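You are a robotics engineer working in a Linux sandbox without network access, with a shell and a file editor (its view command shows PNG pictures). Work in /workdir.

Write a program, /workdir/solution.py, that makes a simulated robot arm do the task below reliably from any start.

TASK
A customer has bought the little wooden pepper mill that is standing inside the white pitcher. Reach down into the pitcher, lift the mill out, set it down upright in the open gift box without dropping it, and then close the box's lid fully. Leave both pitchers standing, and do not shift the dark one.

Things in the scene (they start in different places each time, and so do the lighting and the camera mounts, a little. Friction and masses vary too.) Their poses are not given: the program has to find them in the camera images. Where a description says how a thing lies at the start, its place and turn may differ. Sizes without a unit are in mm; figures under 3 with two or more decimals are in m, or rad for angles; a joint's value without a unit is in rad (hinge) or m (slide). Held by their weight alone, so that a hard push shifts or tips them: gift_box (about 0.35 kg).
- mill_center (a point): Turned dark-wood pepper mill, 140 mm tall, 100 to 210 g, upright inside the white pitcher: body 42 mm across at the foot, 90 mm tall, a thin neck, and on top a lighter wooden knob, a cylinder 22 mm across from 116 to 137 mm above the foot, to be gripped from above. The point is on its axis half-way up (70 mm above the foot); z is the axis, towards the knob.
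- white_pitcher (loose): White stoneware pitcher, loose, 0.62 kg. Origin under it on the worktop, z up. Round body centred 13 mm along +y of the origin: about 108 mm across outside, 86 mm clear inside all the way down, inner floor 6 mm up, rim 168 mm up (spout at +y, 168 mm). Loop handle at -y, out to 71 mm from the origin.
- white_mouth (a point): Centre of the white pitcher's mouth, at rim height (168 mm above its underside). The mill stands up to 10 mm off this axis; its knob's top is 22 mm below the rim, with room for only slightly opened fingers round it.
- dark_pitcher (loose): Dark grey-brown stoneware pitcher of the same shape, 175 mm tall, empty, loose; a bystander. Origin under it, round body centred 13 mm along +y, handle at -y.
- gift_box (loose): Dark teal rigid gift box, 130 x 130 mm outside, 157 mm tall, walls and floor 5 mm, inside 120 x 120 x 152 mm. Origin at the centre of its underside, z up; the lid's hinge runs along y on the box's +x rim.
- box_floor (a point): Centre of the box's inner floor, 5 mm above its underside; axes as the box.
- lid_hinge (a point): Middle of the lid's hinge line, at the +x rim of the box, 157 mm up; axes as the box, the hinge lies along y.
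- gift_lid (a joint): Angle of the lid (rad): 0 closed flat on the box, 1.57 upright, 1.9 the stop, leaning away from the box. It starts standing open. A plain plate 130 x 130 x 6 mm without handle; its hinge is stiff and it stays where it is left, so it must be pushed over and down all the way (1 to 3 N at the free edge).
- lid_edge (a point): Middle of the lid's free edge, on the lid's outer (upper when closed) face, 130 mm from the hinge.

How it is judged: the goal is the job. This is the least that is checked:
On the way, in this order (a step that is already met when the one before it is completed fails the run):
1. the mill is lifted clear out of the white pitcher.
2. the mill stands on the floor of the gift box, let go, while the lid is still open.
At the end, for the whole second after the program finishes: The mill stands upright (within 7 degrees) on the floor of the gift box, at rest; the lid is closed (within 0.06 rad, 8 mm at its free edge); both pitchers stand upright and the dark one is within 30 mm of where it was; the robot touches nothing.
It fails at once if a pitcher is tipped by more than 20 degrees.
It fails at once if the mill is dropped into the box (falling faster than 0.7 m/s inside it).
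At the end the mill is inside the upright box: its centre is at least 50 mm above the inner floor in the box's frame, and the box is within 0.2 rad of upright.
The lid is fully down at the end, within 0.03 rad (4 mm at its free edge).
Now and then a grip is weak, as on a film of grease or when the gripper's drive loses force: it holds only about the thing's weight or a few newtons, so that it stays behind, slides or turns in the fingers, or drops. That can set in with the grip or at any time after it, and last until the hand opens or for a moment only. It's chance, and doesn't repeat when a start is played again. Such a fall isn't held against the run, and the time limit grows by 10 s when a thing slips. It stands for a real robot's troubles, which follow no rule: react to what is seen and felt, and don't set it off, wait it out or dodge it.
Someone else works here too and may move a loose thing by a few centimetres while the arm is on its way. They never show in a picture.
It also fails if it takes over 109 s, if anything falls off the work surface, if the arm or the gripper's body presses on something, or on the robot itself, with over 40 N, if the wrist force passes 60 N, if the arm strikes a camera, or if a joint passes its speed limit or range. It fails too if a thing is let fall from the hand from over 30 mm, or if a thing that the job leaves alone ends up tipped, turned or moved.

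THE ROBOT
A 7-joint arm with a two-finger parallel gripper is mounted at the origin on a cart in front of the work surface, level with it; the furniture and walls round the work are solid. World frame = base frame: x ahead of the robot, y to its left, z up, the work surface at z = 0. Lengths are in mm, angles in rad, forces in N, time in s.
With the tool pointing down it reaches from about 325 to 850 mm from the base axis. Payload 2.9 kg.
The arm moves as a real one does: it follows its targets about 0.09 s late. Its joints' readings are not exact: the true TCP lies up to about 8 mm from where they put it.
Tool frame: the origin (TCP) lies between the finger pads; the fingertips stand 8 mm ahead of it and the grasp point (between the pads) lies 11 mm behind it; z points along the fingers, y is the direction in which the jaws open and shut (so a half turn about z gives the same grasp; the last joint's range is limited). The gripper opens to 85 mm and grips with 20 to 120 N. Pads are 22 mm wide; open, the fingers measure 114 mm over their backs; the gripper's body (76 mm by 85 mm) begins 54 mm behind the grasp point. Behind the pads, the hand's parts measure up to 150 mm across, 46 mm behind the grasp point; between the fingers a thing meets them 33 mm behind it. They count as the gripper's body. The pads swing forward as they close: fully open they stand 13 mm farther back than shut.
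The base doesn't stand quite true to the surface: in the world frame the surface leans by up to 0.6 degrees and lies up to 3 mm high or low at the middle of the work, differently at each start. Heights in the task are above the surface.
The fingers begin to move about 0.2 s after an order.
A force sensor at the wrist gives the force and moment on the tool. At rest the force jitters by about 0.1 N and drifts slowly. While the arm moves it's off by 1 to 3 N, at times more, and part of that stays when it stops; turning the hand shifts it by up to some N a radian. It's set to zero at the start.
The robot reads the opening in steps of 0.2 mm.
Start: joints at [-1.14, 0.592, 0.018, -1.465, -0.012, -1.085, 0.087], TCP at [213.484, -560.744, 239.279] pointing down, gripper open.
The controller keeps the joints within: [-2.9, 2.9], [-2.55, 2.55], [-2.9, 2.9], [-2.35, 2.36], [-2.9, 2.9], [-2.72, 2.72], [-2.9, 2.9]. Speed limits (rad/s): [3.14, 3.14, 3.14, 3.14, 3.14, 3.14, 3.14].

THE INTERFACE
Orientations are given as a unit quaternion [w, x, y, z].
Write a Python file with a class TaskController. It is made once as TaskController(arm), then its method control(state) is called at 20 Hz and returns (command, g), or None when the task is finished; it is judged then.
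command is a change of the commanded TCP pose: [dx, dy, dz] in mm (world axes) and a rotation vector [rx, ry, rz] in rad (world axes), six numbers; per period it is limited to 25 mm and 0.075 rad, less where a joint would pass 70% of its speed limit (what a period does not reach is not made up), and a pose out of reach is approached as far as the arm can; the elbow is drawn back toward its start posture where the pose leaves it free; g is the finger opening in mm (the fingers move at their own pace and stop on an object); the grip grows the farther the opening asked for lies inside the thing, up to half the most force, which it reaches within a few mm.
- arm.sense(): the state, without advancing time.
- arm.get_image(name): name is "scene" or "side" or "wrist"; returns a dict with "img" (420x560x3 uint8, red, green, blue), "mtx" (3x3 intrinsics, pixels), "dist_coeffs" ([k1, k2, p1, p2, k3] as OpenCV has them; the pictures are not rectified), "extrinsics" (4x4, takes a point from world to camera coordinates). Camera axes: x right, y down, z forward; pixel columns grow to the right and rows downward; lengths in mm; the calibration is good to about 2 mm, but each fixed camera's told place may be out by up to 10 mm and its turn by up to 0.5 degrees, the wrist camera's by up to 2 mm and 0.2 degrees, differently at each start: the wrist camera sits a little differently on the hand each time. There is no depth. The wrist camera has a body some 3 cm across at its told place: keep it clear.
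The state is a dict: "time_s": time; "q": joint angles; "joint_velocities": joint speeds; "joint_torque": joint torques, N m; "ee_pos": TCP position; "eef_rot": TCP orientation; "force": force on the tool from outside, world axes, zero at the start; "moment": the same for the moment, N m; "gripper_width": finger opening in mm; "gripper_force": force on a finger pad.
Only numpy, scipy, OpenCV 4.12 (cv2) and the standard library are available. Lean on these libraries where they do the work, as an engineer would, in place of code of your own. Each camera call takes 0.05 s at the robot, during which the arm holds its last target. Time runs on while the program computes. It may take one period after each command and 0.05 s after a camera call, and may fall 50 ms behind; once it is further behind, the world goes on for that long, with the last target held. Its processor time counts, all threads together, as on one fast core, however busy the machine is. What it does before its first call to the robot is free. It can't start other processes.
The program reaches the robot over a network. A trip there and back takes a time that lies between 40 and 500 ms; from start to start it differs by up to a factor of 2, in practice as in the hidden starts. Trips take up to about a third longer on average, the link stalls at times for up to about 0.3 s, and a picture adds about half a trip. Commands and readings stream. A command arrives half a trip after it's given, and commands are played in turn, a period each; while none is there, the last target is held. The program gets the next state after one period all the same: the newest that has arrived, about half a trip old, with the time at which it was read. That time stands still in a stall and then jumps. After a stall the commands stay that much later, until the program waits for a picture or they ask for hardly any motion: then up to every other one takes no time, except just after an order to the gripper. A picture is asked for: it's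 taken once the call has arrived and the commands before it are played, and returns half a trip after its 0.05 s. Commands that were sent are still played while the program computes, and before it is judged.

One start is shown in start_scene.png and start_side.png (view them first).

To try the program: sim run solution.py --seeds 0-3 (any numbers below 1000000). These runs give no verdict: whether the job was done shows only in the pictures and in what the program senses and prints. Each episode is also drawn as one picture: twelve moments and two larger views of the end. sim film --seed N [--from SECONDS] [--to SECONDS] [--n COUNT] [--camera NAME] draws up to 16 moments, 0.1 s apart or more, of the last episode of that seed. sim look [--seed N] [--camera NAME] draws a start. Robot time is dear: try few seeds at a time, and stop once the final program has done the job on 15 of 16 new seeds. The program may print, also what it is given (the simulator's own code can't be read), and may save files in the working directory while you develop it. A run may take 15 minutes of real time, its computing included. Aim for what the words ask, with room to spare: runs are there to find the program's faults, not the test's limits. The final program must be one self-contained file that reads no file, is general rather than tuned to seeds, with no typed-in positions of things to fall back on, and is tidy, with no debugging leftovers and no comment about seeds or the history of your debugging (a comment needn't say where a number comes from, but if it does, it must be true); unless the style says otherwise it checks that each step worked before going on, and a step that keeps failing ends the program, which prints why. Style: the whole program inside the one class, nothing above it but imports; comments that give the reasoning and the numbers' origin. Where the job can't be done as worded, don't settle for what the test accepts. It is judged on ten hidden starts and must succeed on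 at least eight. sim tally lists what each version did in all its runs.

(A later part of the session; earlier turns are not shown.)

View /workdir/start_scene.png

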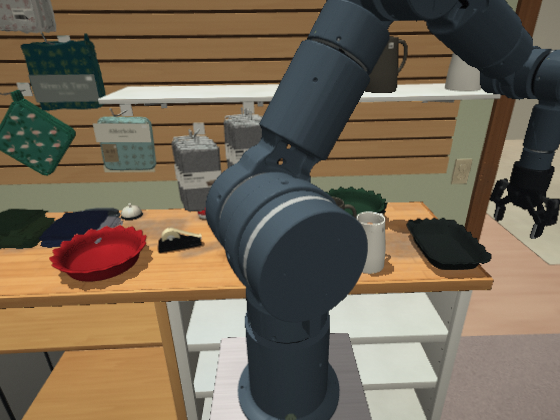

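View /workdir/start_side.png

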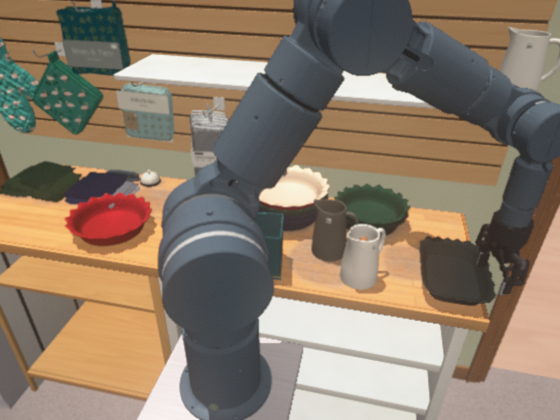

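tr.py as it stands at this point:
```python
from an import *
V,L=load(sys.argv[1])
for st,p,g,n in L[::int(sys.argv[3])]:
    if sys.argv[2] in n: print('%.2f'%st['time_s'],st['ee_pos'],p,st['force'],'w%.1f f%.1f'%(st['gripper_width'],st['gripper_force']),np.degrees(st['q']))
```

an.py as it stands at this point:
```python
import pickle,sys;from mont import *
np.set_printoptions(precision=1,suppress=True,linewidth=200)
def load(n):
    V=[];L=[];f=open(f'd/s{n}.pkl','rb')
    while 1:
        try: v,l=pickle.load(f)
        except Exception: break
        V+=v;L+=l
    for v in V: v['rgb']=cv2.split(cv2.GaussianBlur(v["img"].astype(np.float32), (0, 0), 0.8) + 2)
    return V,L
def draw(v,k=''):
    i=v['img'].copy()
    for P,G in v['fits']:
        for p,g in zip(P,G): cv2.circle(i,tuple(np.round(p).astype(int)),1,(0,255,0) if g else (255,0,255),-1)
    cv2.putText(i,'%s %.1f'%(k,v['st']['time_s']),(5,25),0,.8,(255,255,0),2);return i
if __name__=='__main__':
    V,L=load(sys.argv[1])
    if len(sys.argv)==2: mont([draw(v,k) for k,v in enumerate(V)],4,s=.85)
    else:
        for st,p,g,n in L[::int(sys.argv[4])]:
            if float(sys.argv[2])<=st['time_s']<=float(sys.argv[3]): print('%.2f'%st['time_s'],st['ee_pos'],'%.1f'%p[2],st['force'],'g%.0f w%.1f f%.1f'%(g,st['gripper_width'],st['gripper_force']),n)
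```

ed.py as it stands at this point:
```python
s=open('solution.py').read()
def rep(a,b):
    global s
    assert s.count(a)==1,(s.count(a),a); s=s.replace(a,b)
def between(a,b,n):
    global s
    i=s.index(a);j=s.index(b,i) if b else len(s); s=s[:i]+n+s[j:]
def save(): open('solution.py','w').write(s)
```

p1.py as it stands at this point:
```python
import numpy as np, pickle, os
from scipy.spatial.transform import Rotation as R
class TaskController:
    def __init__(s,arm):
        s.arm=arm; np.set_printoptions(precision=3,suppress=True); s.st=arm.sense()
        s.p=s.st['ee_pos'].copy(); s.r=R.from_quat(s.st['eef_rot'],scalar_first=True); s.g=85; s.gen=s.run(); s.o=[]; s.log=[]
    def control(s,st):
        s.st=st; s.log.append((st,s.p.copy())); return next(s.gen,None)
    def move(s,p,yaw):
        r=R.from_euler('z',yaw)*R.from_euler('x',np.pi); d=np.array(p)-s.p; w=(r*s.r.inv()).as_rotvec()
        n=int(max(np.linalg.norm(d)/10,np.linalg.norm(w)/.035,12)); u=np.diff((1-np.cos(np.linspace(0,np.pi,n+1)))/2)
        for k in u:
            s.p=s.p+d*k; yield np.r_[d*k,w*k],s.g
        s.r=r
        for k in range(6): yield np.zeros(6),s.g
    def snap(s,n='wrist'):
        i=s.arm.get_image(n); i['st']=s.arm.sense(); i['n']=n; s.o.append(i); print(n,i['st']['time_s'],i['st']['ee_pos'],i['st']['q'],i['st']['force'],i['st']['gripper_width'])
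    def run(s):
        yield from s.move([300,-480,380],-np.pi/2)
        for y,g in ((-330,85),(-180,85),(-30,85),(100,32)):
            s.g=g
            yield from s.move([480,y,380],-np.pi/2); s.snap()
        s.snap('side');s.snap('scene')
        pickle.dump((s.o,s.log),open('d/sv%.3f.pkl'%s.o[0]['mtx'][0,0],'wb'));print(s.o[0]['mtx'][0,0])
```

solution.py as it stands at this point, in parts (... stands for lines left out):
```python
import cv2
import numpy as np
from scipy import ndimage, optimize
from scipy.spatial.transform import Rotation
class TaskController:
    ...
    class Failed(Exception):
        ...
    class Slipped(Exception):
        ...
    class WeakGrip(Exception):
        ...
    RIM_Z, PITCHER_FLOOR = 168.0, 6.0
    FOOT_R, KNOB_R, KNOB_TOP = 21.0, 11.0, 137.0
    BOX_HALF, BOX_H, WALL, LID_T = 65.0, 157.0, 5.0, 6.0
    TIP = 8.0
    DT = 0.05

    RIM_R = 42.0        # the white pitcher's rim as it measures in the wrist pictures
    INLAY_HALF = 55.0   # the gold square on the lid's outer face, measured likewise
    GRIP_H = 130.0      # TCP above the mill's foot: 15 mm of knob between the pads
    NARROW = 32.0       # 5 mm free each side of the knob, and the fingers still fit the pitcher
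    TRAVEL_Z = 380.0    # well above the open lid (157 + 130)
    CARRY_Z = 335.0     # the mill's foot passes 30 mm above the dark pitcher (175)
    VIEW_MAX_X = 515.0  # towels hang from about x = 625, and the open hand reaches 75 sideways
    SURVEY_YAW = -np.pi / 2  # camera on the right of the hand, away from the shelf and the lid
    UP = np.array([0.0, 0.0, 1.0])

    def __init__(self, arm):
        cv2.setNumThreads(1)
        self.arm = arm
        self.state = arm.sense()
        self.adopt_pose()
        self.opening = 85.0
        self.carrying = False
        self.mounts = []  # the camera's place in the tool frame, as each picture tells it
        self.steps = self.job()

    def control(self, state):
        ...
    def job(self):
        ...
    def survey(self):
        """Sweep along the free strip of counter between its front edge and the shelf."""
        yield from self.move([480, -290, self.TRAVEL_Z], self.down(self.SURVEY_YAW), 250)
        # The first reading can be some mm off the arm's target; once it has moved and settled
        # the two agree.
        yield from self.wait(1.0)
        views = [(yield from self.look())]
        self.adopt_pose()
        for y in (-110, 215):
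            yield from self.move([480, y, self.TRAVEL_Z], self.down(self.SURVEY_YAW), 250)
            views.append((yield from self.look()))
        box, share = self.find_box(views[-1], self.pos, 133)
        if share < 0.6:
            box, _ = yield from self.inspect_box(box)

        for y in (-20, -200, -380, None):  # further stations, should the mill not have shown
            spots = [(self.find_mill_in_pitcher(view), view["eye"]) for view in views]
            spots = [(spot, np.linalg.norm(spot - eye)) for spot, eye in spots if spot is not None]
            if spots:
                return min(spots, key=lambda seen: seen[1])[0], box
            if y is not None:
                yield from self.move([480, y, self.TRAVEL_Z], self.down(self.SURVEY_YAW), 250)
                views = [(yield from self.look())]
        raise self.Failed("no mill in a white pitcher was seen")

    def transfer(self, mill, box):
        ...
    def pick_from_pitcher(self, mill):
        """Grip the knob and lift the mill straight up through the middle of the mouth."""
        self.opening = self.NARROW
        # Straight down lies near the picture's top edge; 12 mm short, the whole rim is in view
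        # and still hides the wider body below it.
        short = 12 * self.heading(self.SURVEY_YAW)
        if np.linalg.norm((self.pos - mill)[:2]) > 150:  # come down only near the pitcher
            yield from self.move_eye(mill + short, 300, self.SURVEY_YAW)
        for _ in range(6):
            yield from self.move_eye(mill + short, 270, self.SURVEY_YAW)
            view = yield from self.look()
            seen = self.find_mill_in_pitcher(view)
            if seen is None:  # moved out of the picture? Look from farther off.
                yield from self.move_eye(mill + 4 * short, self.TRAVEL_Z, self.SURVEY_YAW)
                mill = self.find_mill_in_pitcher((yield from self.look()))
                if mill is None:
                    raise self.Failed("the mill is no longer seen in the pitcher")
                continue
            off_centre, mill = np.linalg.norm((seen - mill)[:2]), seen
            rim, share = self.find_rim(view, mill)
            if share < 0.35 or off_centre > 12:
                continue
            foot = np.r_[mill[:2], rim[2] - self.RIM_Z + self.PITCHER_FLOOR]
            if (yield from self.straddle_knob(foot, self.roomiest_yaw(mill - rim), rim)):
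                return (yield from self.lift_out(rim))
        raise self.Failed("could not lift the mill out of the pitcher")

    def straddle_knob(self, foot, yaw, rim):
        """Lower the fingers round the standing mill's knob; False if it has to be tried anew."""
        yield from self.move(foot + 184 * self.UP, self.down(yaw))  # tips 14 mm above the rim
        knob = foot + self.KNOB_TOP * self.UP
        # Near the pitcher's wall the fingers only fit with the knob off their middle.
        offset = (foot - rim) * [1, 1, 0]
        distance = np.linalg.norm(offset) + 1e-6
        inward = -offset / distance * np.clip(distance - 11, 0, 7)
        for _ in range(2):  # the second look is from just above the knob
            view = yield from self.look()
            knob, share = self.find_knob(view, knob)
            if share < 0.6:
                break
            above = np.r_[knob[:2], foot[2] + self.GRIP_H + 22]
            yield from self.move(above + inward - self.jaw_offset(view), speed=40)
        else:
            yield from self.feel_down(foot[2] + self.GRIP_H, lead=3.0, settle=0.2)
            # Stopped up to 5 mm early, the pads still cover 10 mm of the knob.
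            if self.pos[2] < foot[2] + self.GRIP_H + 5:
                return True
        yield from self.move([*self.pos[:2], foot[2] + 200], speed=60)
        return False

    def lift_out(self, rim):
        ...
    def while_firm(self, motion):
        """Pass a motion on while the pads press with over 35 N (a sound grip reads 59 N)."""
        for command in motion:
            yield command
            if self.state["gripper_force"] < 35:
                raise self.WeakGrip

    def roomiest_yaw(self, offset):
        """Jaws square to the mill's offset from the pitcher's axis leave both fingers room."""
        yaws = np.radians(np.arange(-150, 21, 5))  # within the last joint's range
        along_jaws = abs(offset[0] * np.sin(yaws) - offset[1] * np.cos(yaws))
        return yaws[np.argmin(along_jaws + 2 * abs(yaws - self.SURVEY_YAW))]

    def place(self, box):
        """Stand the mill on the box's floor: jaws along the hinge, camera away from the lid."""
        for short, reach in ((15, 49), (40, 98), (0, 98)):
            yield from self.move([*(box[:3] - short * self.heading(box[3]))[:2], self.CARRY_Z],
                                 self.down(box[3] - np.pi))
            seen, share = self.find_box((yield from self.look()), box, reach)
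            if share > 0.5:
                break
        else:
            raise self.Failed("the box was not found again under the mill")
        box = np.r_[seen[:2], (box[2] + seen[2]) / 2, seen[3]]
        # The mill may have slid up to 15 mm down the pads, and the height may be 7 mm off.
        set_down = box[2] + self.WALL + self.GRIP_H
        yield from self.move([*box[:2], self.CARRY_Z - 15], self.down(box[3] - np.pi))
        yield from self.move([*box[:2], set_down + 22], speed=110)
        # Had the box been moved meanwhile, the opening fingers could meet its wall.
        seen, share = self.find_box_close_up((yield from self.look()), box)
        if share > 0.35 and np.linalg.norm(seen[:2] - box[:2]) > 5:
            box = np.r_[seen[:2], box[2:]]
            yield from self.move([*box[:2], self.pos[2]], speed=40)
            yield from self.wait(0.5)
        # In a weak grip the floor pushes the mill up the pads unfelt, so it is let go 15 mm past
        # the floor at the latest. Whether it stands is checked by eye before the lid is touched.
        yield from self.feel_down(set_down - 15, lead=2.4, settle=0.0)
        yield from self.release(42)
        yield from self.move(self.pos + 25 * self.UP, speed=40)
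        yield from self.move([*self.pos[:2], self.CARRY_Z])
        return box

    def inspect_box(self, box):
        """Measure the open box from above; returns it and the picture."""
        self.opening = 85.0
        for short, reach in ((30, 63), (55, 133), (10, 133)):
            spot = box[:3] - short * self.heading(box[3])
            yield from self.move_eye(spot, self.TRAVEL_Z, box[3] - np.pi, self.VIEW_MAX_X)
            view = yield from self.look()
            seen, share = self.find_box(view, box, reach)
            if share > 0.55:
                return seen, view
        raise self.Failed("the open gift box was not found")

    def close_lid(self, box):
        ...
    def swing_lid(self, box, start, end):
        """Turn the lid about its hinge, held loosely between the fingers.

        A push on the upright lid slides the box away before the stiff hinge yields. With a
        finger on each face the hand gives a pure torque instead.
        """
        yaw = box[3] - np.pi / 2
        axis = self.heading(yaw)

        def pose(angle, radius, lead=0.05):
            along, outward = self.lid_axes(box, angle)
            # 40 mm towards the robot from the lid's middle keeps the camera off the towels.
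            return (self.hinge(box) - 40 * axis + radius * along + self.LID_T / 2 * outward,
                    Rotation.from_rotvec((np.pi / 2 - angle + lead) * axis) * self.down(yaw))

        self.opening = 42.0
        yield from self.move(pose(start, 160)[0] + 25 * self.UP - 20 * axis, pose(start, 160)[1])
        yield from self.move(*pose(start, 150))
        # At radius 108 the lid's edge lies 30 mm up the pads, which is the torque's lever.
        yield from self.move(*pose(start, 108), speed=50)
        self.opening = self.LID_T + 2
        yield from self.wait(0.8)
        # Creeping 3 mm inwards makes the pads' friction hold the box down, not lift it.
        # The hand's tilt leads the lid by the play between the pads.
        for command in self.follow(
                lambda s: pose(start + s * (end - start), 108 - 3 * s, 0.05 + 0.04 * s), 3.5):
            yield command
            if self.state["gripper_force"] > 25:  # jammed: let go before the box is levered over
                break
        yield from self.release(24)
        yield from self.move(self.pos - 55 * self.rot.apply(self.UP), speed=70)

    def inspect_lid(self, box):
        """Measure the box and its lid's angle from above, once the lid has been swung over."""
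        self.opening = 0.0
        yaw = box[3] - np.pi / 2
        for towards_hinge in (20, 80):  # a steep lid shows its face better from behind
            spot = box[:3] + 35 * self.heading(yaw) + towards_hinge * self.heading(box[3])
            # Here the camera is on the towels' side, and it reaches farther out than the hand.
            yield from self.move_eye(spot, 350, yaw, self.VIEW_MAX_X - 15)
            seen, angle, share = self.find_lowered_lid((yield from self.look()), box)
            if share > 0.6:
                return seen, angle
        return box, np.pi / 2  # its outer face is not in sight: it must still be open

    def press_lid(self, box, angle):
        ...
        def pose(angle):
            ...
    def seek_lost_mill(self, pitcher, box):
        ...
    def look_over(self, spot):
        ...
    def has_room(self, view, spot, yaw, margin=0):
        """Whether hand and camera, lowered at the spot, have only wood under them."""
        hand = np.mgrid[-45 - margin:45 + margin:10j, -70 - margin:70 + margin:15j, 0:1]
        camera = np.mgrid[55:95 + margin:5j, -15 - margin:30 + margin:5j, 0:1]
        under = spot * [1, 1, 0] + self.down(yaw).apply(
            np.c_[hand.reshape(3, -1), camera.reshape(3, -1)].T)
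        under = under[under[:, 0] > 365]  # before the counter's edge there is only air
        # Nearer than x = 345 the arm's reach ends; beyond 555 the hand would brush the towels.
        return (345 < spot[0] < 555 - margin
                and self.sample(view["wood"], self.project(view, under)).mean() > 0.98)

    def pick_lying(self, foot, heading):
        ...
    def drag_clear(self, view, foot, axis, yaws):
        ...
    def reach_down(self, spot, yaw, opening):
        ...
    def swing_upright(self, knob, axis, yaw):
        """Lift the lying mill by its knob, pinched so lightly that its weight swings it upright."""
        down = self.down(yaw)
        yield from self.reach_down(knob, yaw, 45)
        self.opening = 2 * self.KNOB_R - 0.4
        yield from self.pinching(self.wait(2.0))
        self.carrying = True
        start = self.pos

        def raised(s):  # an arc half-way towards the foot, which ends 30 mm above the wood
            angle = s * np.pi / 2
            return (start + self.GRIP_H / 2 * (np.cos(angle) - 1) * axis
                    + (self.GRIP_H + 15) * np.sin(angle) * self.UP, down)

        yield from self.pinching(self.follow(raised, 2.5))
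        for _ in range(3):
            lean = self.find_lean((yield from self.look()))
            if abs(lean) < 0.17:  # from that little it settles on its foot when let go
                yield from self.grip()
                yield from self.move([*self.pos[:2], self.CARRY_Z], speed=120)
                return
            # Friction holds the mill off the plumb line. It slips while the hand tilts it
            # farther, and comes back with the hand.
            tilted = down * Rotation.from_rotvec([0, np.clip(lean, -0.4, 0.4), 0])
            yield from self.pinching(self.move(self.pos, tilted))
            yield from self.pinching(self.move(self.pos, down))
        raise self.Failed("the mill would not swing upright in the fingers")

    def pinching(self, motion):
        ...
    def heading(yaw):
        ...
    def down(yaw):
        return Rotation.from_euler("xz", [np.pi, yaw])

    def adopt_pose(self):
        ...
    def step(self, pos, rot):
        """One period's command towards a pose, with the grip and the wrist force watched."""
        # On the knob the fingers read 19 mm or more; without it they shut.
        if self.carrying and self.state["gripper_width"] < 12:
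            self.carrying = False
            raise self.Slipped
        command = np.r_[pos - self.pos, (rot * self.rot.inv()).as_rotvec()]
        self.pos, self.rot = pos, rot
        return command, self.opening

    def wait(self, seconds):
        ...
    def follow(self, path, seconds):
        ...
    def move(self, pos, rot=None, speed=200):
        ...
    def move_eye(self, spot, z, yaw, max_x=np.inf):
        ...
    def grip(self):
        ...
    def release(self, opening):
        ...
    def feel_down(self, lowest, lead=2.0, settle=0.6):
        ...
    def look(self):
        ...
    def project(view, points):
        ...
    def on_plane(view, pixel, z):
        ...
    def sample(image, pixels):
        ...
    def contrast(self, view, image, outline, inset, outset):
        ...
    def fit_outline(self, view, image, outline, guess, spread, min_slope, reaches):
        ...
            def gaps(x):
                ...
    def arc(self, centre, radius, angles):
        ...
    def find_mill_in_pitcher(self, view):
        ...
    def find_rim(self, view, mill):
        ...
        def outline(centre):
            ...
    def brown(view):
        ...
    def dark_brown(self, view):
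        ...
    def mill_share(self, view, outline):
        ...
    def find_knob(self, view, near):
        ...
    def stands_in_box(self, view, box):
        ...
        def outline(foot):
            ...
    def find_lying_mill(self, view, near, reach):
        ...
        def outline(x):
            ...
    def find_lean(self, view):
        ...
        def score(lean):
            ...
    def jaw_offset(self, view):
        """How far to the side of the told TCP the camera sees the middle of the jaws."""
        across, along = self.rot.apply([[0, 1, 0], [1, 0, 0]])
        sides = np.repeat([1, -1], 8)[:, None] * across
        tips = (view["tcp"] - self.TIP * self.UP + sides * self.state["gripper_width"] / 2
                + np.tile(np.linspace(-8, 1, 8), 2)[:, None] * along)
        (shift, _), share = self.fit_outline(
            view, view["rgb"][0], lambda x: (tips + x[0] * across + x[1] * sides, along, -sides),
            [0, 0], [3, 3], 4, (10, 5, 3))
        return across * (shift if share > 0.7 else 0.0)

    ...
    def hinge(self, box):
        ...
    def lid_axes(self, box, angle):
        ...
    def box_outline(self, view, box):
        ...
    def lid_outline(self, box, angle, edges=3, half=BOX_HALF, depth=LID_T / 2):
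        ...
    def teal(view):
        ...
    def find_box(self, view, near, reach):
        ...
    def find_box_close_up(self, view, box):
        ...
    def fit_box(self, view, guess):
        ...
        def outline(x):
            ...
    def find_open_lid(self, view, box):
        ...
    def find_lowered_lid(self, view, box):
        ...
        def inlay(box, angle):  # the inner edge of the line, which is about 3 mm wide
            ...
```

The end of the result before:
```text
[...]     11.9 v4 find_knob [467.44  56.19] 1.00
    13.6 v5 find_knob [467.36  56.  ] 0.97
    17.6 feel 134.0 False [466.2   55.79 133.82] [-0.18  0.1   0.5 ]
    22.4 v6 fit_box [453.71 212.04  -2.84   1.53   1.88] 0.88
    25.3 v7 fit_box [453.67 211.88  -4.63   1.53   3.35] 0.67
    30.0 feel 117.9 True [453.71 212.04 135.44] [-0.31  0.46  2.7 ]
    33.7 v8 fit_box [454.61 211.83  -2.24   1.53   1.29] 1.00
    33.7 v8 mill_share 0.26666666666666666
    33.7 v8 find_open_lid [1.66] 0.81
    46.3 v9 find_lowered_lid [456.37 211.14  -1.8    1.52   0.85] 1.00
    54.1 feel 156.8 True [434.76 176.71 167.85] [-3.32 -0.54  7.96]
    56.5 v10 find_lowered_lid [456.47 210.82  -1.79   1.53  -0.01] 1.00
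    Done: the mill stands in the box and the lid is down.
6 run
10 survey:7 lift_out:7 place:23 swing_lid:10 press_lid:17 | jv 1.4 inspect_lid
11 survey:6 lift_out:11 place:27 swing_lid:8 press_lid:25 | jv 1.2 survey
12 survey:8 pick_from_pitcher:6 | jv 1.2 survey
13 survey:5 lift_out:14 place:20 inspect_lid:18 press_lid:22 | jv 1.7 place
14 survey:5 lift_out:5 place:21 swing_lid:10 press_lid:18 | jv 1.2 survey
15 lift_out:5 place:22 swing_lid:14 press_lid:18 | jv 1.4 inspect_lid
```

```bash
cd /workdir; python3 tr.py 12 straddle 3 | tail -12; sim film --seed 12 --from 16.3 --to 16.5 --n 1 --camera side; sim film --seed 12 --from 16.3 --to 16.5 --n 1 --camera scene; python3 -c "
from an import *
import os,glob
f=sorted(glob.glob('pics/part*'),key=os.path.getmtime)[-2:]
I=[cv2.imread(x)[...,::-1] for x in f];print(I[0].shape)
mont([cv2.resize(i,(840,630)) for i in I+[draw(load(11)[0][2]),draw(load(15)[0][8])]],2)"
```

View /workdir/m.png

```text
13.84 [ 543.9 -336.5  231.9] [ 540.3 -353.4  198.8] [-0.4 -0.7  1.4] w32.0 f0.0 [-35.2  35.   12.6 -82.2  -8.3 -62.9   8.2]
14.00 [ 542.8 -342.8  223.6] [ 540.  -355.8  195.7] [ 0.1  0.6 -0.2] w32.0 f0.0 [-36.7  35.4  14.2 -82.9  -9.5 -62.1  -1.6]
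14.13 [ 542.1 -347.6  217.4] [ 539.8 -357.3  193.8] [ 1.  -0.2  0.3] w32.0 f0.0 [-37.9  35.7  15.3 -83.4 -10.3 -61.5  -9.2]
14.29 [ 541.4 -352.4  211.2] [ 539.7 -357.9  193.1] [-0.2 -0.9  0.5] w32.0 f0.0 [-38.9  36.1  16.3 -83.8 -11.1 -61.  -16.8]
14.38 [ 541.1 -354.6  208.5] [ 539.7 -358.   193. ] [-0.5 -0.1  0.3] w32.0 f0.0 [-39.3  36.3  16.7 -83.9 -11.4 -60.8 -20.1]
14.48 [ 540.8 -356.8  205.7] [ 539.7 -358.   193. ] [-0.1  0.2  0.4] w32.0 f0.0 [-39.6  36.5  16.9 -84.  -11.7 -60.5 -23.8]
14.72 [ 540.9 -358.3  201.2] [ 539.7 -358.   193. ] [0.3 0.9 0.2] w32.0 f0.0 [-39.8  36.9  17.  -84.  -11.8 -60.2 -28.9]
15.62 [ 539.3 -358.4  192.8] [ 539.7 -358.   192.5] [-0.3  0.1 -0. ] w32.0 f0.0 [-38.   38.3  14.1 -82.8 -10.  -60.1 -31.8]
15.77 [ 539.3 -358.4  192.9] [ 540.1 -357.9  188. ] [-0.5  0.2 -0.1] w32.0 f0.0 [-38.   38.3  14.1 -82.8 -10.  -60.1 -31.8]
15.93 [ 539.3 -358.4  192.8] [ 541.  -357.9  178.7] [-0.4  0.1 -0.2] w32.0 f0.0 [-38.   38.3  14.1 -82.8 -10.  -60.1 -31.8]
16.06 [ 539.3 -358.6  193.1] [ 542.  -357.9  168.6] [-0.4 -0.  -0.2] w32.0 f0.0 [-37.9  38.3  13.9 -82.7  -9.9 -60.1 -31.9]
16.23 [ 538.5 -358.6  191.4] [ 542.6 -357.9  162.3] [-0.  -0.   0.8] w32.0 f0.0 [-37.5  38.5  13.3 -82.5  -9.6 -60.1 -32.2]
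picture: /workdir/pics/part_3_12.png
picture: /workdir/pics/part_4_12.png
(450, 1200, 3)
```

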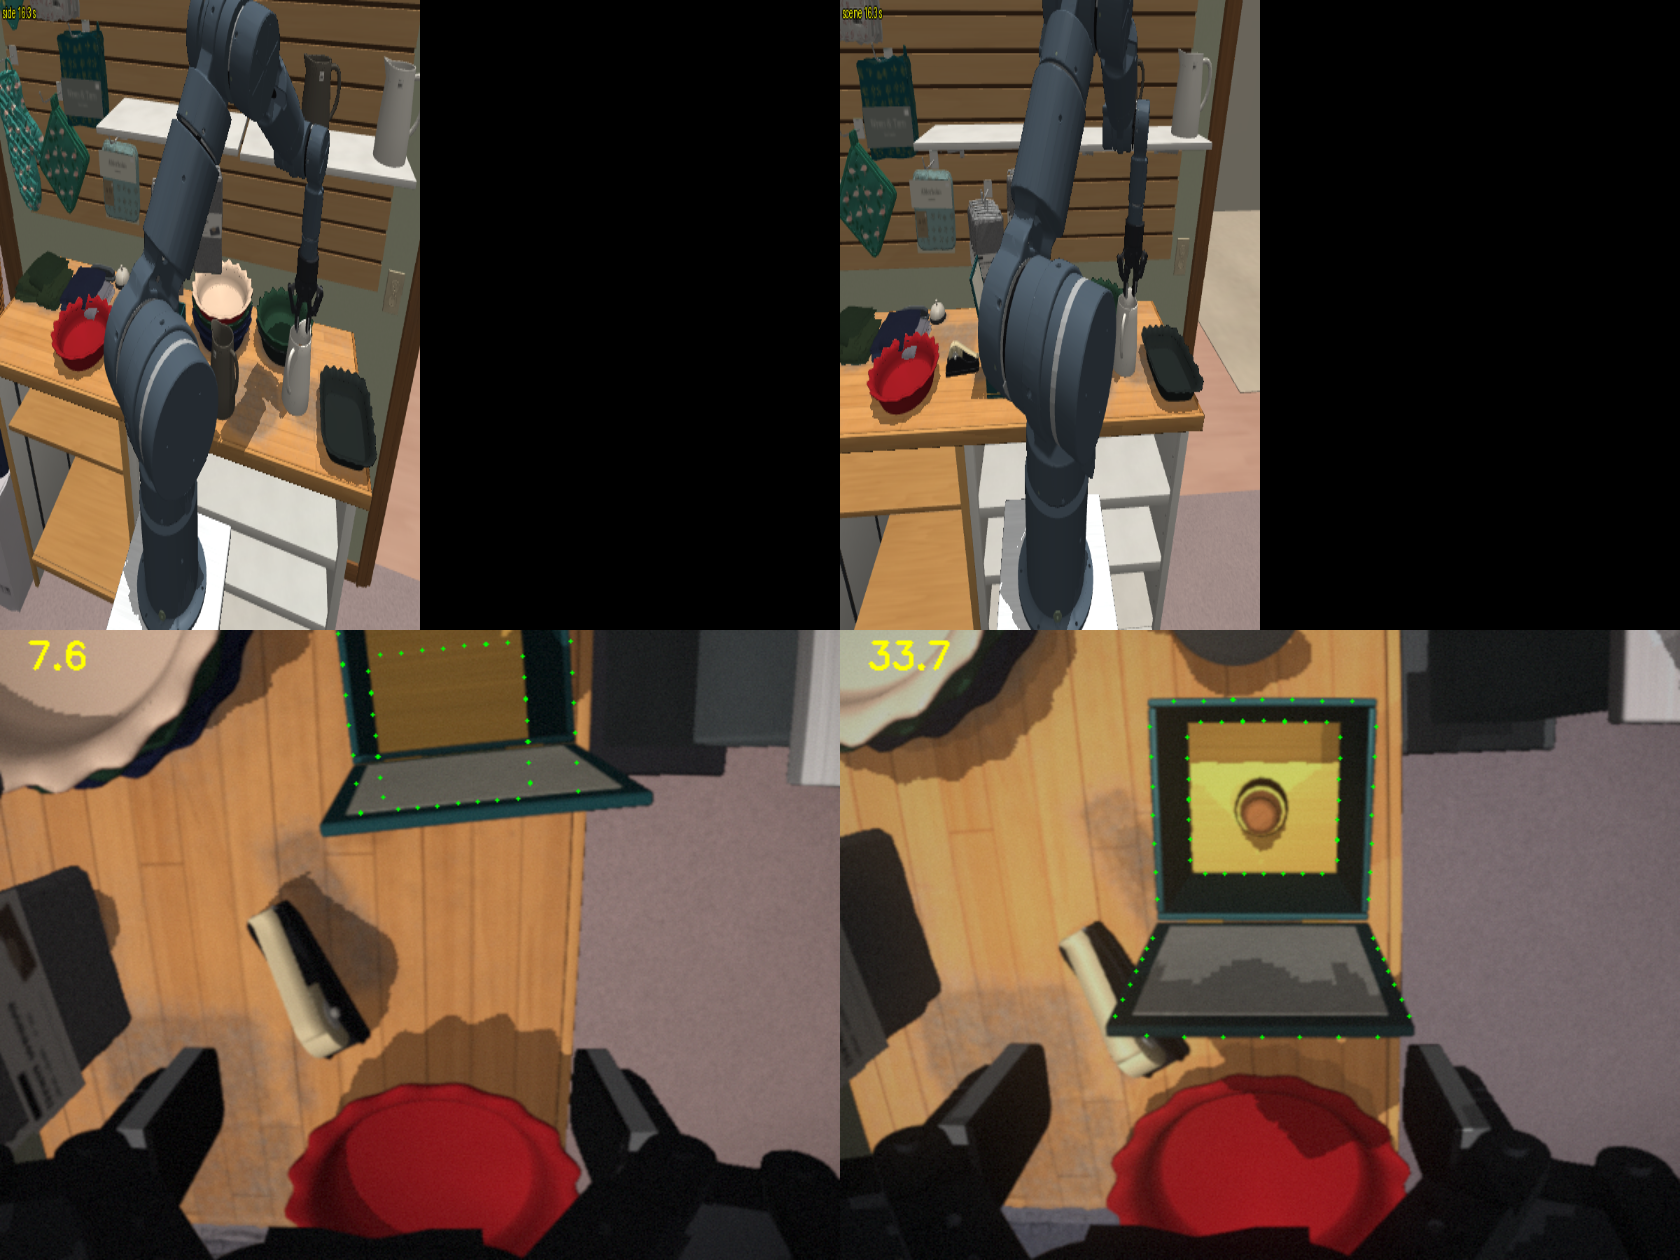

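```bash
cd /workdir; python3 - <<'E'
s=open('p1.py').read()
open('p3.py','w').write(s[:s.index('    def run')]+'''    def run(s):
        yield from s.move([440,-400,260],-np.pi/2); s.snap('scene');s.snap('side')
        yield from s.move([500,-200,620],-np.pi/2); s.snap()
        yield from s.move([500,200,620],-np.pi/2); s.snap()
        pickle.dump((s.o,s.log),open('d/geo.pkl','wb'))
''')
E
sim run p3.py --seeds 12 | grep -v drawn; python3 - <<'E'
from an import *
from scipy.optimize import least_squares
from scipy.spatial.transform import Rotation as R
import solution
s=solution.TaskController
S=[l[0] for n in (10,11,12,13,14,'5c') for l in load(n)[1][::10]]
Q=np.array([x['q'] for x in S]);P=np.array([x['ee_pos'] for x in S]);O=R.from_quat([x['eef_rot'] for x in S],scalar_first=True)
import itertools
def fk(p,Q,sg):
    r=R.identity(len(Q));x=np.zeros((len(Q),3));J=[]
    off=[[0,0,0],[0,0,p[0]],[p[7],p[1],0],[p[8],0,p[2]],[p[9],p[3],0],[0,0,p[4]],[p[10],p[5],0]]
    for k in range(7):
        x=x+r.apply(off[k]);r=r*R.from_euler('zy'[k%2],sg[k]*Q[:,k]);J.append((x,r))
    return x+r.apply([0,0,p[6]]),r,J
best=min(((np.std((fk(np.zeros(11),Q,(1,1)+sg)[1].inv()*O).as_matrix(),0).sum(),(1,1)+sg) for sg in itertools.product((1,-1),repeat=5)));print(best);sg=best[1]
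f=least_squares(lambda p:(fk(p,Q,sg)[0]-P).ravel(),[300,0,400,0,400,0,350,0,0,0,0]);print(f.x,abs(f.fun).max())
pickle.dump((f.x,sg),open('d/fk.pkl','wb'))
o=pickle.load(open('d/geo.pkl','rb'))[0]
for v in o[:2]:
    _,_,J=fk(f.x,v['st']['q'][None],sg);c=J[6][0][0];a=J[5][1].apply([0,1,0])[0];print(c,a)
    for d in range(-50,201,50):
        for h in (-50,0,50): cv2.circle(v['img'],tuple(s.project(v,c+d*a+[0,0,h]).round().astype(int)),1,(255,255,0) if d else (255,0,0),-1)
mont([v['img'] for v in o],2,s=1.8)
for n in (12,'4b',14,'3b',13):
    st=[l[0] for l in load(n)[1] if 'pick' in l[3] and l[0]['ee_pos'][2]<195][-1 if n==12 else 30];J=fk(f.x,st['q'][None],sg)[2];a=J[5][1].apply([0,1,0])[0];print(n,st['ee_pos'],J[5][0],a*100,np.degrees(st['q']))
E
```

View /workdir/m.png

```text
seed 12: ran (10.57 s)
  peaks (forces smoothed over 0.04 s; joint_speed as a share of its limit): {'wrist_N': 5.72, 'joint_speed': 0.29}
  printed:
    scene 2.2417 [ 440.376 -402.967  262.455] [-0.646  0.574 -0.021 -1.436  0.006 -1.129  0.905] [-0.404  0.545 -0.127] 85.023
    side 3.025 [ 440.551 -403.006  262.404] [-0.646  0.574 -0.02  -1.435  0.005 -1.129  0.905] [-0.809  0.366 -0.005] 85.023
    wrist 6.0583 [ 500.514 -202.951  623.361] [-0.406  0.382  0.231 -0.724 -0.104 -2.04   1.332] [-0.332  0.286  0.199] 85.023
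    wrist 9.0917 [500.293 196.628 622.476] [ 0.274  0.345  0.363 -0.782 -0.141 -2.037  2.128] [-0.459  0.394  0.224] 85.023
1 run
(np.float64(7.52511247740272e-15), (1, 1, 1, -1, 1, -1, 1))
[371.2 126.6 475.5 -99.3 373.7 -74.  351.1  -0.   -0.    0.    0. ] 6.468781066359952e-11
[ 440.7 -400.7  613.5] [ 0.6  0.8 -0. ]
[ 441.  -400.7  613.5] [ 0.6  0.8 -0. ]
12 [ 538.5 -358.6  191.4] [[ 567.  -290.2  542.5]] [37.8 92.6 -0. ] [-37.5  38.5  13.3 -82.5  -9.6 -60.1 -32.2]
4b [ 527.7 -163.4  156.8] [[541.4 -90.6 507.8]] [18.6 98.3 -0. ] [-14.   34.5   2.4 -98.2  -1.9 -47.4  19.3]
14 [ 502.3 -245.5  158.3] [[ 530.8 -177.   509.4]] [38.2 92.4 -0.1] [-20.   36.3  -1.9 -95.    1.5 -48.7  57.6]
3b [ 444.3 -342.2  151.8] [[ 484.3 -279.8  502.9]] [54.1 84.1 -0. ] [-32.9  36.4   0.1 -95.9  -0.1 -47.7  22.3]
13 [ 457.5 -227.7  158.7] [[ 483.4 -158.4  509.8]] [35.4 93.5 -0. ] [ -21.7   31.2    0.7 -104.6   -0.5  -44.2  -20.7]
```

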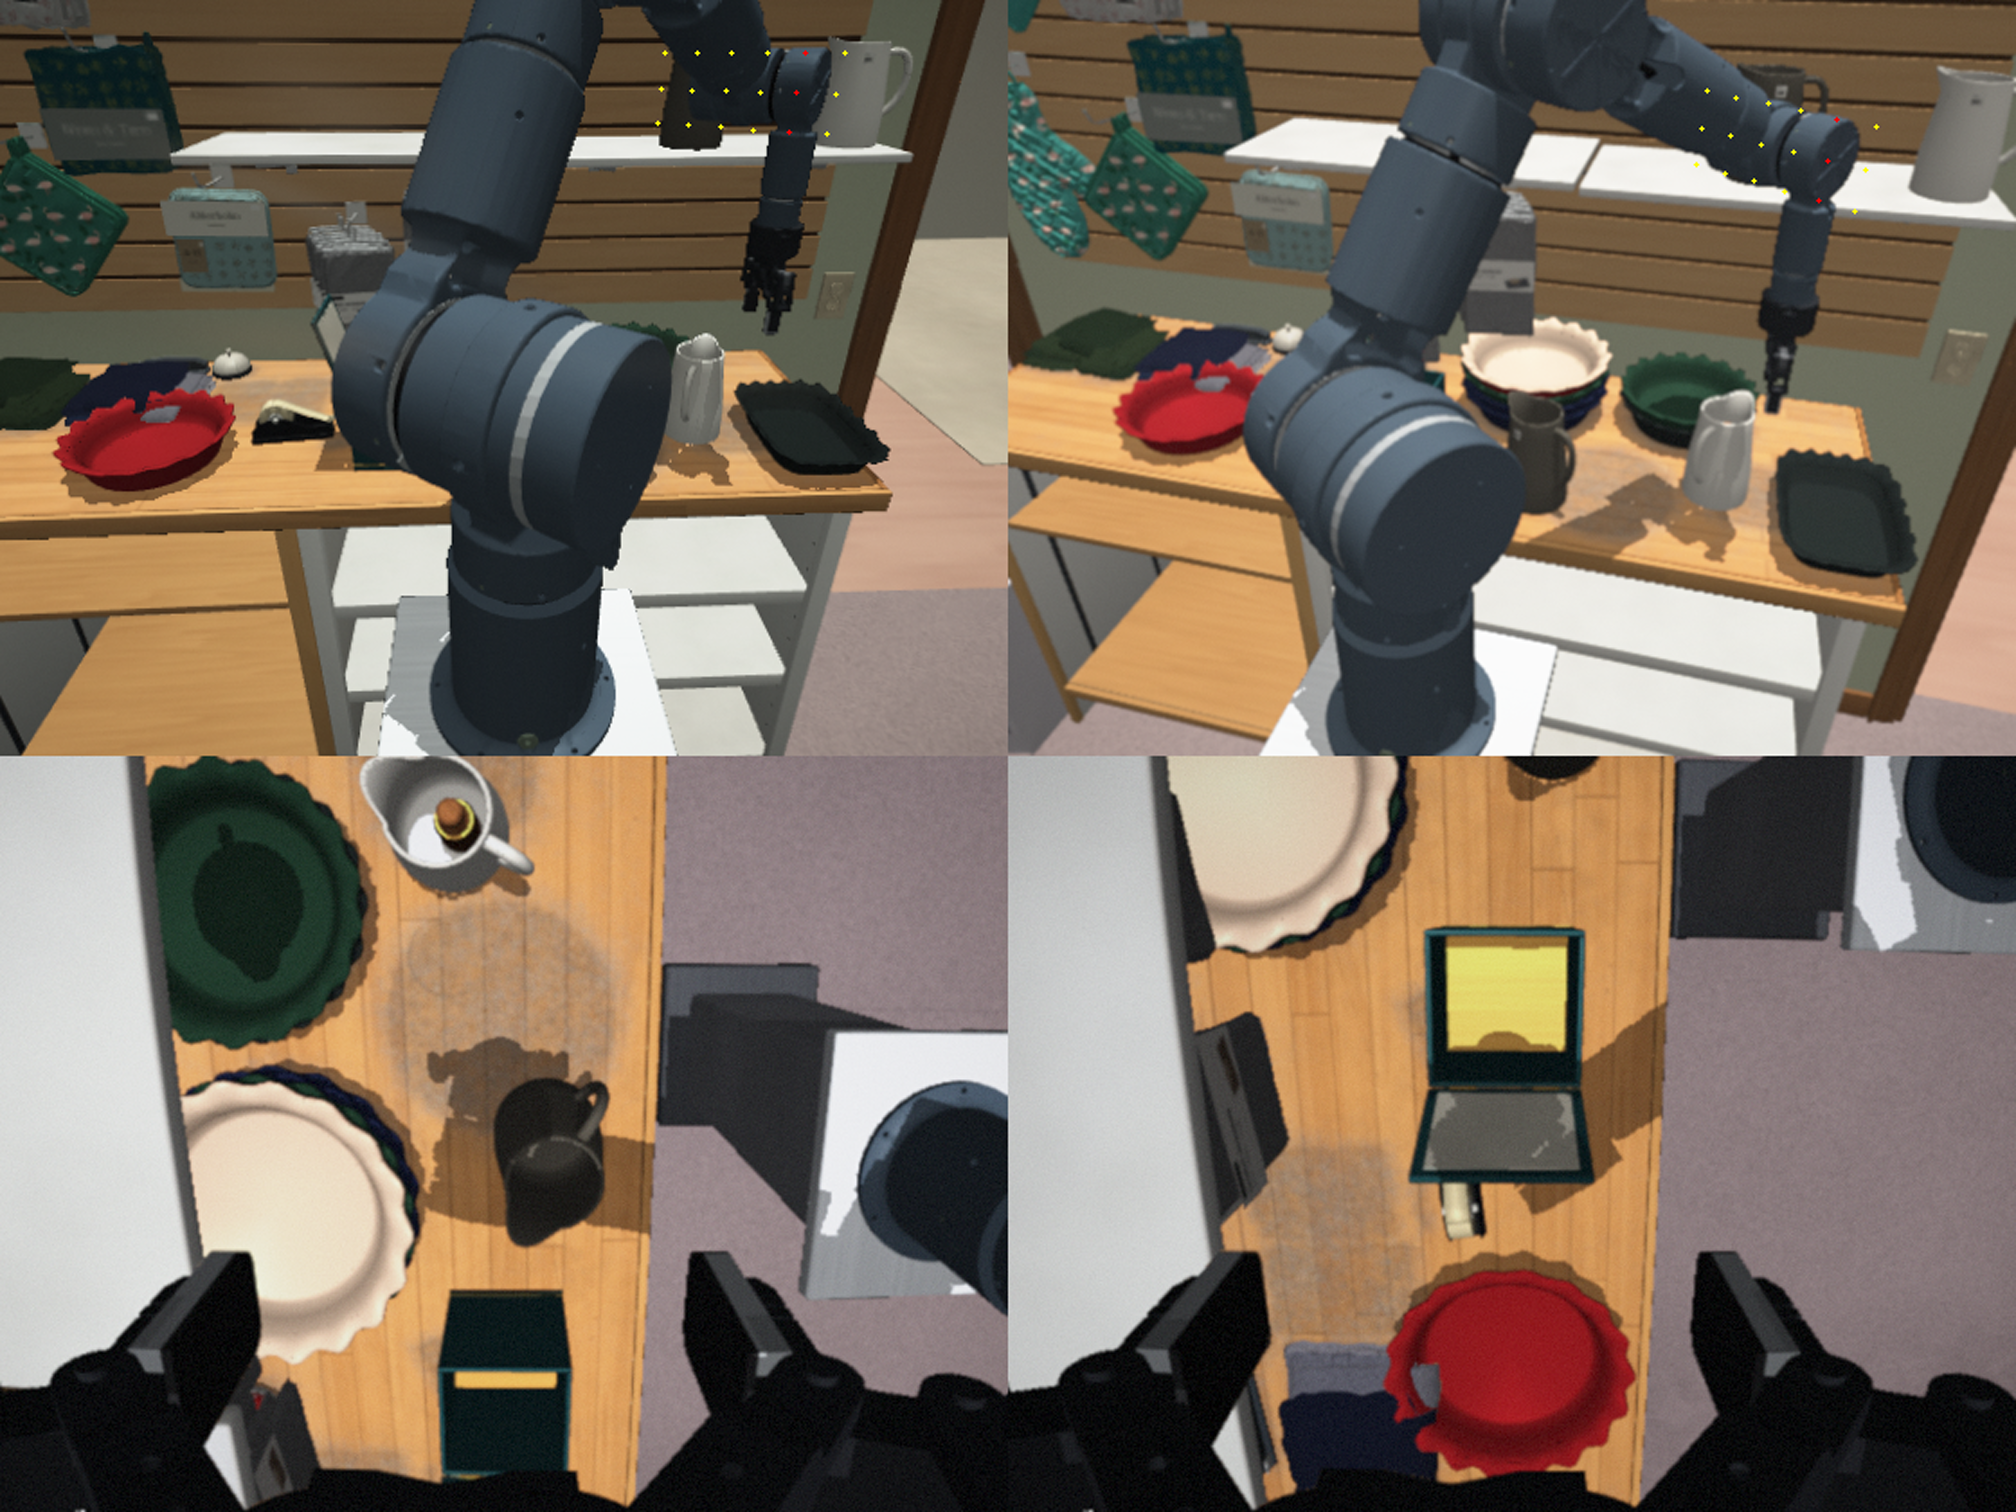

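```bash
cd /workdir; cp solution.py v3.py; python3 - <<'E'
from ed import *
rep("    VIEW_MAX_X = 515.0  # towels hang from about x = 625, and the open hand reaches 75 sideways\n",
"""    FREE_X = 610.0      # 15 mm short of the wall shelf's edge, triangulated at x 625, z 490
    VIEW_MAX_X = 515.0  # keeps the open hand (75) and the camera (87) inside FREE_X
""")
rep("        self.carrying = False\n        self.mounts","        self.carrying = False\n        self.grip_tilt = 0.0  # the hand's tilt about the jaws' axis at which the mill is upright\n        self.mounts")
rep("mill + 4 * short, self.TRAVEL_Z, self.SURVEY_YAW)","mill + 4 * short, self.TRAVEL_Z, self.SURVEY_YAW,\n                                         self.VIEW_MAX_X)")
rep('''            if (yield from self.straddle_knob(foot, self.roomiest_yaw(mill - rim), rim)):
''','''            hand, self.grip_tilt = self.choose_grip(foot, rim)
            if (yield from self.straddle_knob(foot, hand, rim)):
''')
rep("straddle_knob(self, foot, yaw, rim)","straddle_knob(self, foot, hand, rim)")
rep("foot + 184 * self.UP, self.down(yaw))","foot + 184 * self.UP, hand)")
rep("        offset = (foot - rim) * [1, 1, 0]\n","        offset = self.offset_in_mouth(foot, hand, rim)\n")
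rep("        inward = -offset / distance * np.clip(distance - 11, 0, 7)\n","""        pads = np.cross(hand.apply([0, 1, 0]), self.UP)
        inward = -pads * (pads @ offset) / distance * np.clip(distance - 11, 0, 6)
""")
between("    def roomiest_yaw","    def place(",'''    def offset_in_mouth(self, foot, hand, rim):
        """How far off the pitcher's axis the tool passes the rim, 32 mm above the TCP."""
        return (foot - 32 * hand.apply(self.UP) - rim) * [1, 1, 0]

    def choose_grip(self, foot, rim):
        """The hand's orientation for the grip in the pitcher, and its tilt about the jaws' axis."""
        # Yaws within the last joint's range, each with leans roughly towards the robot's base.
        yaw, side, lean = np.mgrid[-2.6:0.4:0.1, -0.6:0.7:0.2, 0:0.3:0.01].reshape(3, -1)
        tilt = lean[:, None] * self.heading(np.arctan2(foot[1], foot[0]) - np.pi / 2 + side)
        hands = Rotation.from_rotvec(tilt) * self.down(yaw)
        jaws = self.heading(yaw - np.pi / 2)
        offset = self.offset_in_mouth(foot, hands, rim)
        # Jaws square to the offset leave both fingers room. A lean along the jaws would tip the
        # mill as they shut. The rest prefers a plain pose, and the shelf overrules everything.
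        cost = (abs((offset * jaws).sum(1)) + 90 * abs((tilt * self.heading(yaw)).sum(1))
                + 60 * lean + 2 * abs(yaw - self.SURVEY_YAW)
                + 100 * self.shelf_overlap(foot + self.GRIP_H * self.UP, hands))
        best = cost.argmin()
        return hands[best], tilt[best] @ jaws[best]

    def shelf_overlap(self, tcp, hand):
        """How far wrist or camera reach past FREE_X; both pass the shelf's height at times."""
        # Fitted to the joint readings and the fixed cameras' pictures: the wrist joint lies 351
        # behind the TCP, and its housing, 52 in radius, runs from 45 right to 145 left of there.
        # With the hand low, the forearm heads 0.08 left of the wrist and slopes down by 0.7.
        tool = hand.apply(self.UP)
        wrist = tcp - 351 * tool
        forearm = (self.heading(np.arctan2(wrist[..., 1], wrist[..., 0]) + 0.08)
                   - np.tan(0.7) * self.UP)
        left = np.cross(forearm, tool)
        ahead = left[..., 0] / np.linalg.norm(left, axis=-1)
        housing = wrist[..., 0] + np.maximum(145 * ahead, -45 * ahead) + 52 * np.sqrt(1 - ahead ** 2)
        camera = (tcp + hand.apply(np.median(self.mounts, 0)))[..., 0] + 20
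        return np.maximum(np.maximum(housing, camera) - self.FREE_X, 0)

    def set_down_pose(self, box):
        """Where and how the hand holds the mill as it stands on the box's floor."""
        # A hand that leans towards the lid moves away from it, by as much as it leans at the lid's
        # top, 150 mm up. The walls leave room for 0.14 rad; the mill settles from what is left.
        tilt = np.clip(self.grip_tilt, -0.14, 0.14)
        hand = self.down(box[3] - np.pi) * Rotation.from_rotvec([0, tilt, 0])
        tcp = (box[:3] + (self.WALL + self.GRIP_H) * self.UP
               - 150 * max(tilt, 0) * self.heading(box[3]))
        return tcp, Rotation.from_rotvec([0, -self.shelf_overlap(tcp, hand) / 351, 0]) * hand

''')
between("        for short, reach in ((15, 49)","        # In a weak grip the floor",'''        tcp, hand = self.set_down_pose(box)
        for short, reach in ((15, 49), (40, 98), (0, 98)):
            yield from self.move([*(tcp - short * self.heading(box[3]))[:2], self.CARRY_Z], hand)
            seen, share = self.find_box((yield from self.look()), box, reach)
            if share > 0.5:
                break
        else:
            raise self.Failed("the box was not found again under the mill")
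        box = np.r_[seen[:2], (box[2] + seen[2]) / 2, seen[3]]
        tcp, hand = self.set_down_pose(box)
        yield from self.move([*tcp[:2], self.CARRY_Z - 15], hand)
        # The mill may have slid up to 15 mm down the pads, and the height may be 7 mm off.
        yield from self.move(tcp + 22 * self.UP, speed=110)
        # Had the box been moved meanwhile, the opening fingers could meet its wall.
        seen, share = self.find_box_close_up((yield from self.look()), box)
        if share > 0.35 and np.linalg.norm(seen[:2] - box[:2]) > 5:
            box = np.r_[seen[:2], box[2:]]
            tcp, hand = self.set_down_pose(box)
            yield from self.move(tcp + 22 * self.UP, hand, speed=40)
            yield from self.wait(0.5)
''')
rep("set_down - 15","tcp[2] - 15")
rep("keeps the camera off the towels.","keeps the wrist off the shelf.")
rep('''        yield from self.move(pose(start, 160)[0] + 25 * self.UP - 20 * axis, pose(start, 160)[1])
''','''        (x, y, z), hand = pose(start, 175)
        yield from self.move([min(x, self.VIEW_MAX_X), y, z], hand)
''')
rep("            # Here the camera is on the towels' side, and it reaches farther out than the hand.\n","")
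rep("self.VIEW_MAX_X - 15","self.VIEW_MAX_X")
rep('''        # Nearer than x = 345 the arm's reach ends; beyond 555 the hand would brush the towels.
        return (345 < spot[0] < 555 - margin
''','''        return (spot[0] > 345  # nearer, the arm's reach ends
                and self.shelf_overlap(spot + [margin, 0, 0], self.down(yaw)) == 0
''')
rep("        down = self.down(yaw)\n        yield from self.reach_down","        down, self.grip_tilt = self.down(yaw), 0.0\n        yield from self.reach_down")
rep('''Rotation.from_euler("xz", [np.pi, yaw])''','''Rotation.from_euler("z", yaw) * Rotation.from_euler("x", np.pi)''')
rep('''view["tcp"] - self.TIP * self.UP + sides''','''view["tcp"] + self.TIP * ahead + sides''')
rep("across, along = self.rot.apply([[0, 1, 0], [1, 0, 0]])","along, across, ahead = self.rot.apply(np.eye(3))")
between("        for y in (-110, 215):","        for y in (-20,",'''        boxes = []
        for y in (-110, 80, 230):
            yield from self.move([480, y, self.TRAVEL_Z], self.down(self.SURVEY_YAW), 250)
            views.append((yield from self.look()))
            if y > 0:  # the camera looks to the left, so the search is centred left of the hand
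                boxes.append(self.find_box(views[-1], (480, y + 30), 126))
                if boxes[-1][1] > 0.8:
                    break
        box, share = max(boxes, key=lambda seen: seen[1])
        if share < 0.7:
            box, _ = yield from self.inspect_box(box)

''')
save()
from an import *
import solution
from scipy.spatial.transform import Rotation as R
from scipy.optimize import least_squares
np.set_printoptions(precision=2)
s=solution.TaskController.__new__(solution.TaskController);s.mounts=[[71.7,8.5,-134.2]]
o=pickle.load(open('d/geo.pkl','rb'))[0]
for v in o: v['eye']=np.linalg.inv(v['extrinsics'])[:3,3]
for z in (470,480,490,500): print(z,s.on_plane(o[2],(158/1.8,(1040-756)/1.8),z)[0],s.on_plane(o[1],((1650-1008)/1.8,192/1.8),z)[0],s.on_plane(o[0],(620/1.8,155/1.8),z)[0])
def fk(q):
    r=R.identity();x=np.zeros(3);sg=(1,1,1,-1,1,-1,1)
    for k,off in enumerate([[0,0,0],[0,0,371.2],[0,126.6,0],[0,0,475.5],[0,-99.3,0],[0,0,373.7],[0,-74,0]]):
        x=x+r.apply(off);r=r*R.from_euler('zy'[k%2],sg[k]*q[k])
        if k==5:a=r.apply([0,1,0])
    return x+r.apply([0,0,351.1]),r,x,a
for f,off in (((543,-358),(-6,-2)),((550,-370),(5,8)),((502,-245),(0,-6)),((550,0),(9,0)),((450,-340),(0,7)),((560,-200),(0,9))):
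    foot=np.r_[f,6.];h,t=s.choose_grip(foot,foot-[*off,0]);p=foot+[0,0,130]
    q=least_squares(lambda q:np.r_[fk(q)[0]-p,300*(fk(q)[1]*h.inv()).as_rotvec(),300*q[2]],[-.4,.6,0,-1.6,0,-.9,.5]).x;_,_,w,a=fk(q)
    print(f,off,'yaw %.2f tilt %.2f lean %.2f'%(np.arctan2(*h.apply([1,0,0])[1::-1]),t,np.arccos(-h.apply([0,0,1])[2])),h.inv().apply(s.offset_in_mouth(foot,h,foot-[*off,0])),'exact reach %.0f'%(w[0]+max(145*a[0],-45*a[0])+52*np.sqrt(1-a[0]**2)))
def ms(view,outline):
    p,_,o=outline;i,u=(s.project(view,p+m*o) for m in (-3,3));b=s.sample(s.brown(view),i);d=s.sample(s.dark_brown(view),i)-s.sample(s.dark_brown(view),u)
    print(np.array([np.mean((b>t)&(d>.2)) for t in (.65,.4,.2,-1)]),end=' ');return 0
s.mill_share=ms
for n,k in (('2b',7),('4b',7),('5b',7),('6b',7),('7b',7),(10,9),(11,9),(13,8),(14,8),(15,8),('1b',11)):
    V=load(n)[0]
    for k in (3 if n==11 else 2,k): s.stands_in_box(V[k],s.find_box(V[k],V[k]['tcp'],133)[0])
    print(n)
E
```

```text
470 634.4727185753225 709.7465875739314 858.2054998300611
480 629.5075765589922 678.1384427290183 791.2048544976061
490 624.542434542662 646.5302978841049 724.2042091651509
500 619.5772925263318 614.9221530391916 657.2035638326957
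(543, -358) (-6, -2) yaw -0.00 tilt 0.18 lean 0.18 [-11.54   2.09  -2.11] exact reach 610
(550, -370) (5, 8) yaw -1.20 tilt 0.23 lean 0.23 [-12.6   -7.5   -2.94] exact reach 607
(502, -245) (0, -6) yaw -1.60 tilt 0.00 lean 0.00 [ 6.   -0.18 -0.  ] exact reach 603
(550, 0) (9, 0) yaw -2.60 tilt 0.00 lean 0.00 [-7.71 -4.64 -0.  ] exact reach 606
(450, -340) (0, 7) yaw -1.60 tilt 0.00 lean 0.00 [-7.   0.2  0. ] exact reach 571
(560, -200) (0, 9) yaw -1.40 tilt 0.11 lean 0.12 [-12.24   0.13  -1.33] exact reach 605
[0.  0.  0.4 0.4] [0.9 1.  1.  1. ] 2b
[0.   0.   0.27 0.37] [0.73 0.9  0.93 0.97] 4b
[0.   0.03 0.03 0.03] [0.57 0.63 0.67 0.7 ] 5b
[0.   0.2  0.2  0.37] [0.67 0.87 0.9  0.9 ] 6b
[0.   0.17 0.2  0.2 ] [0.7  0.73 0.73 0.8 ] 7b
[0.   0.   0.07 0.07] [0.67 0.7  0.73 0.8 ] 10
[0.   0.   0.17 0.2 ] [0.5  0.57 0.57 0.57] 11
[0.  0.  0.1 0.1] [0.63 0.7  0.73 0.77] 13
[0.   0.27 0.37 0.47] [0.57 0.63 0.67 0.73] 14
[0.   0.   0.23 0.27] [0.33 0.63 0.67 0.77] 15
[0.   0.03 0.1  0.1 ] [1. 1. 1. 1.] 1b
```

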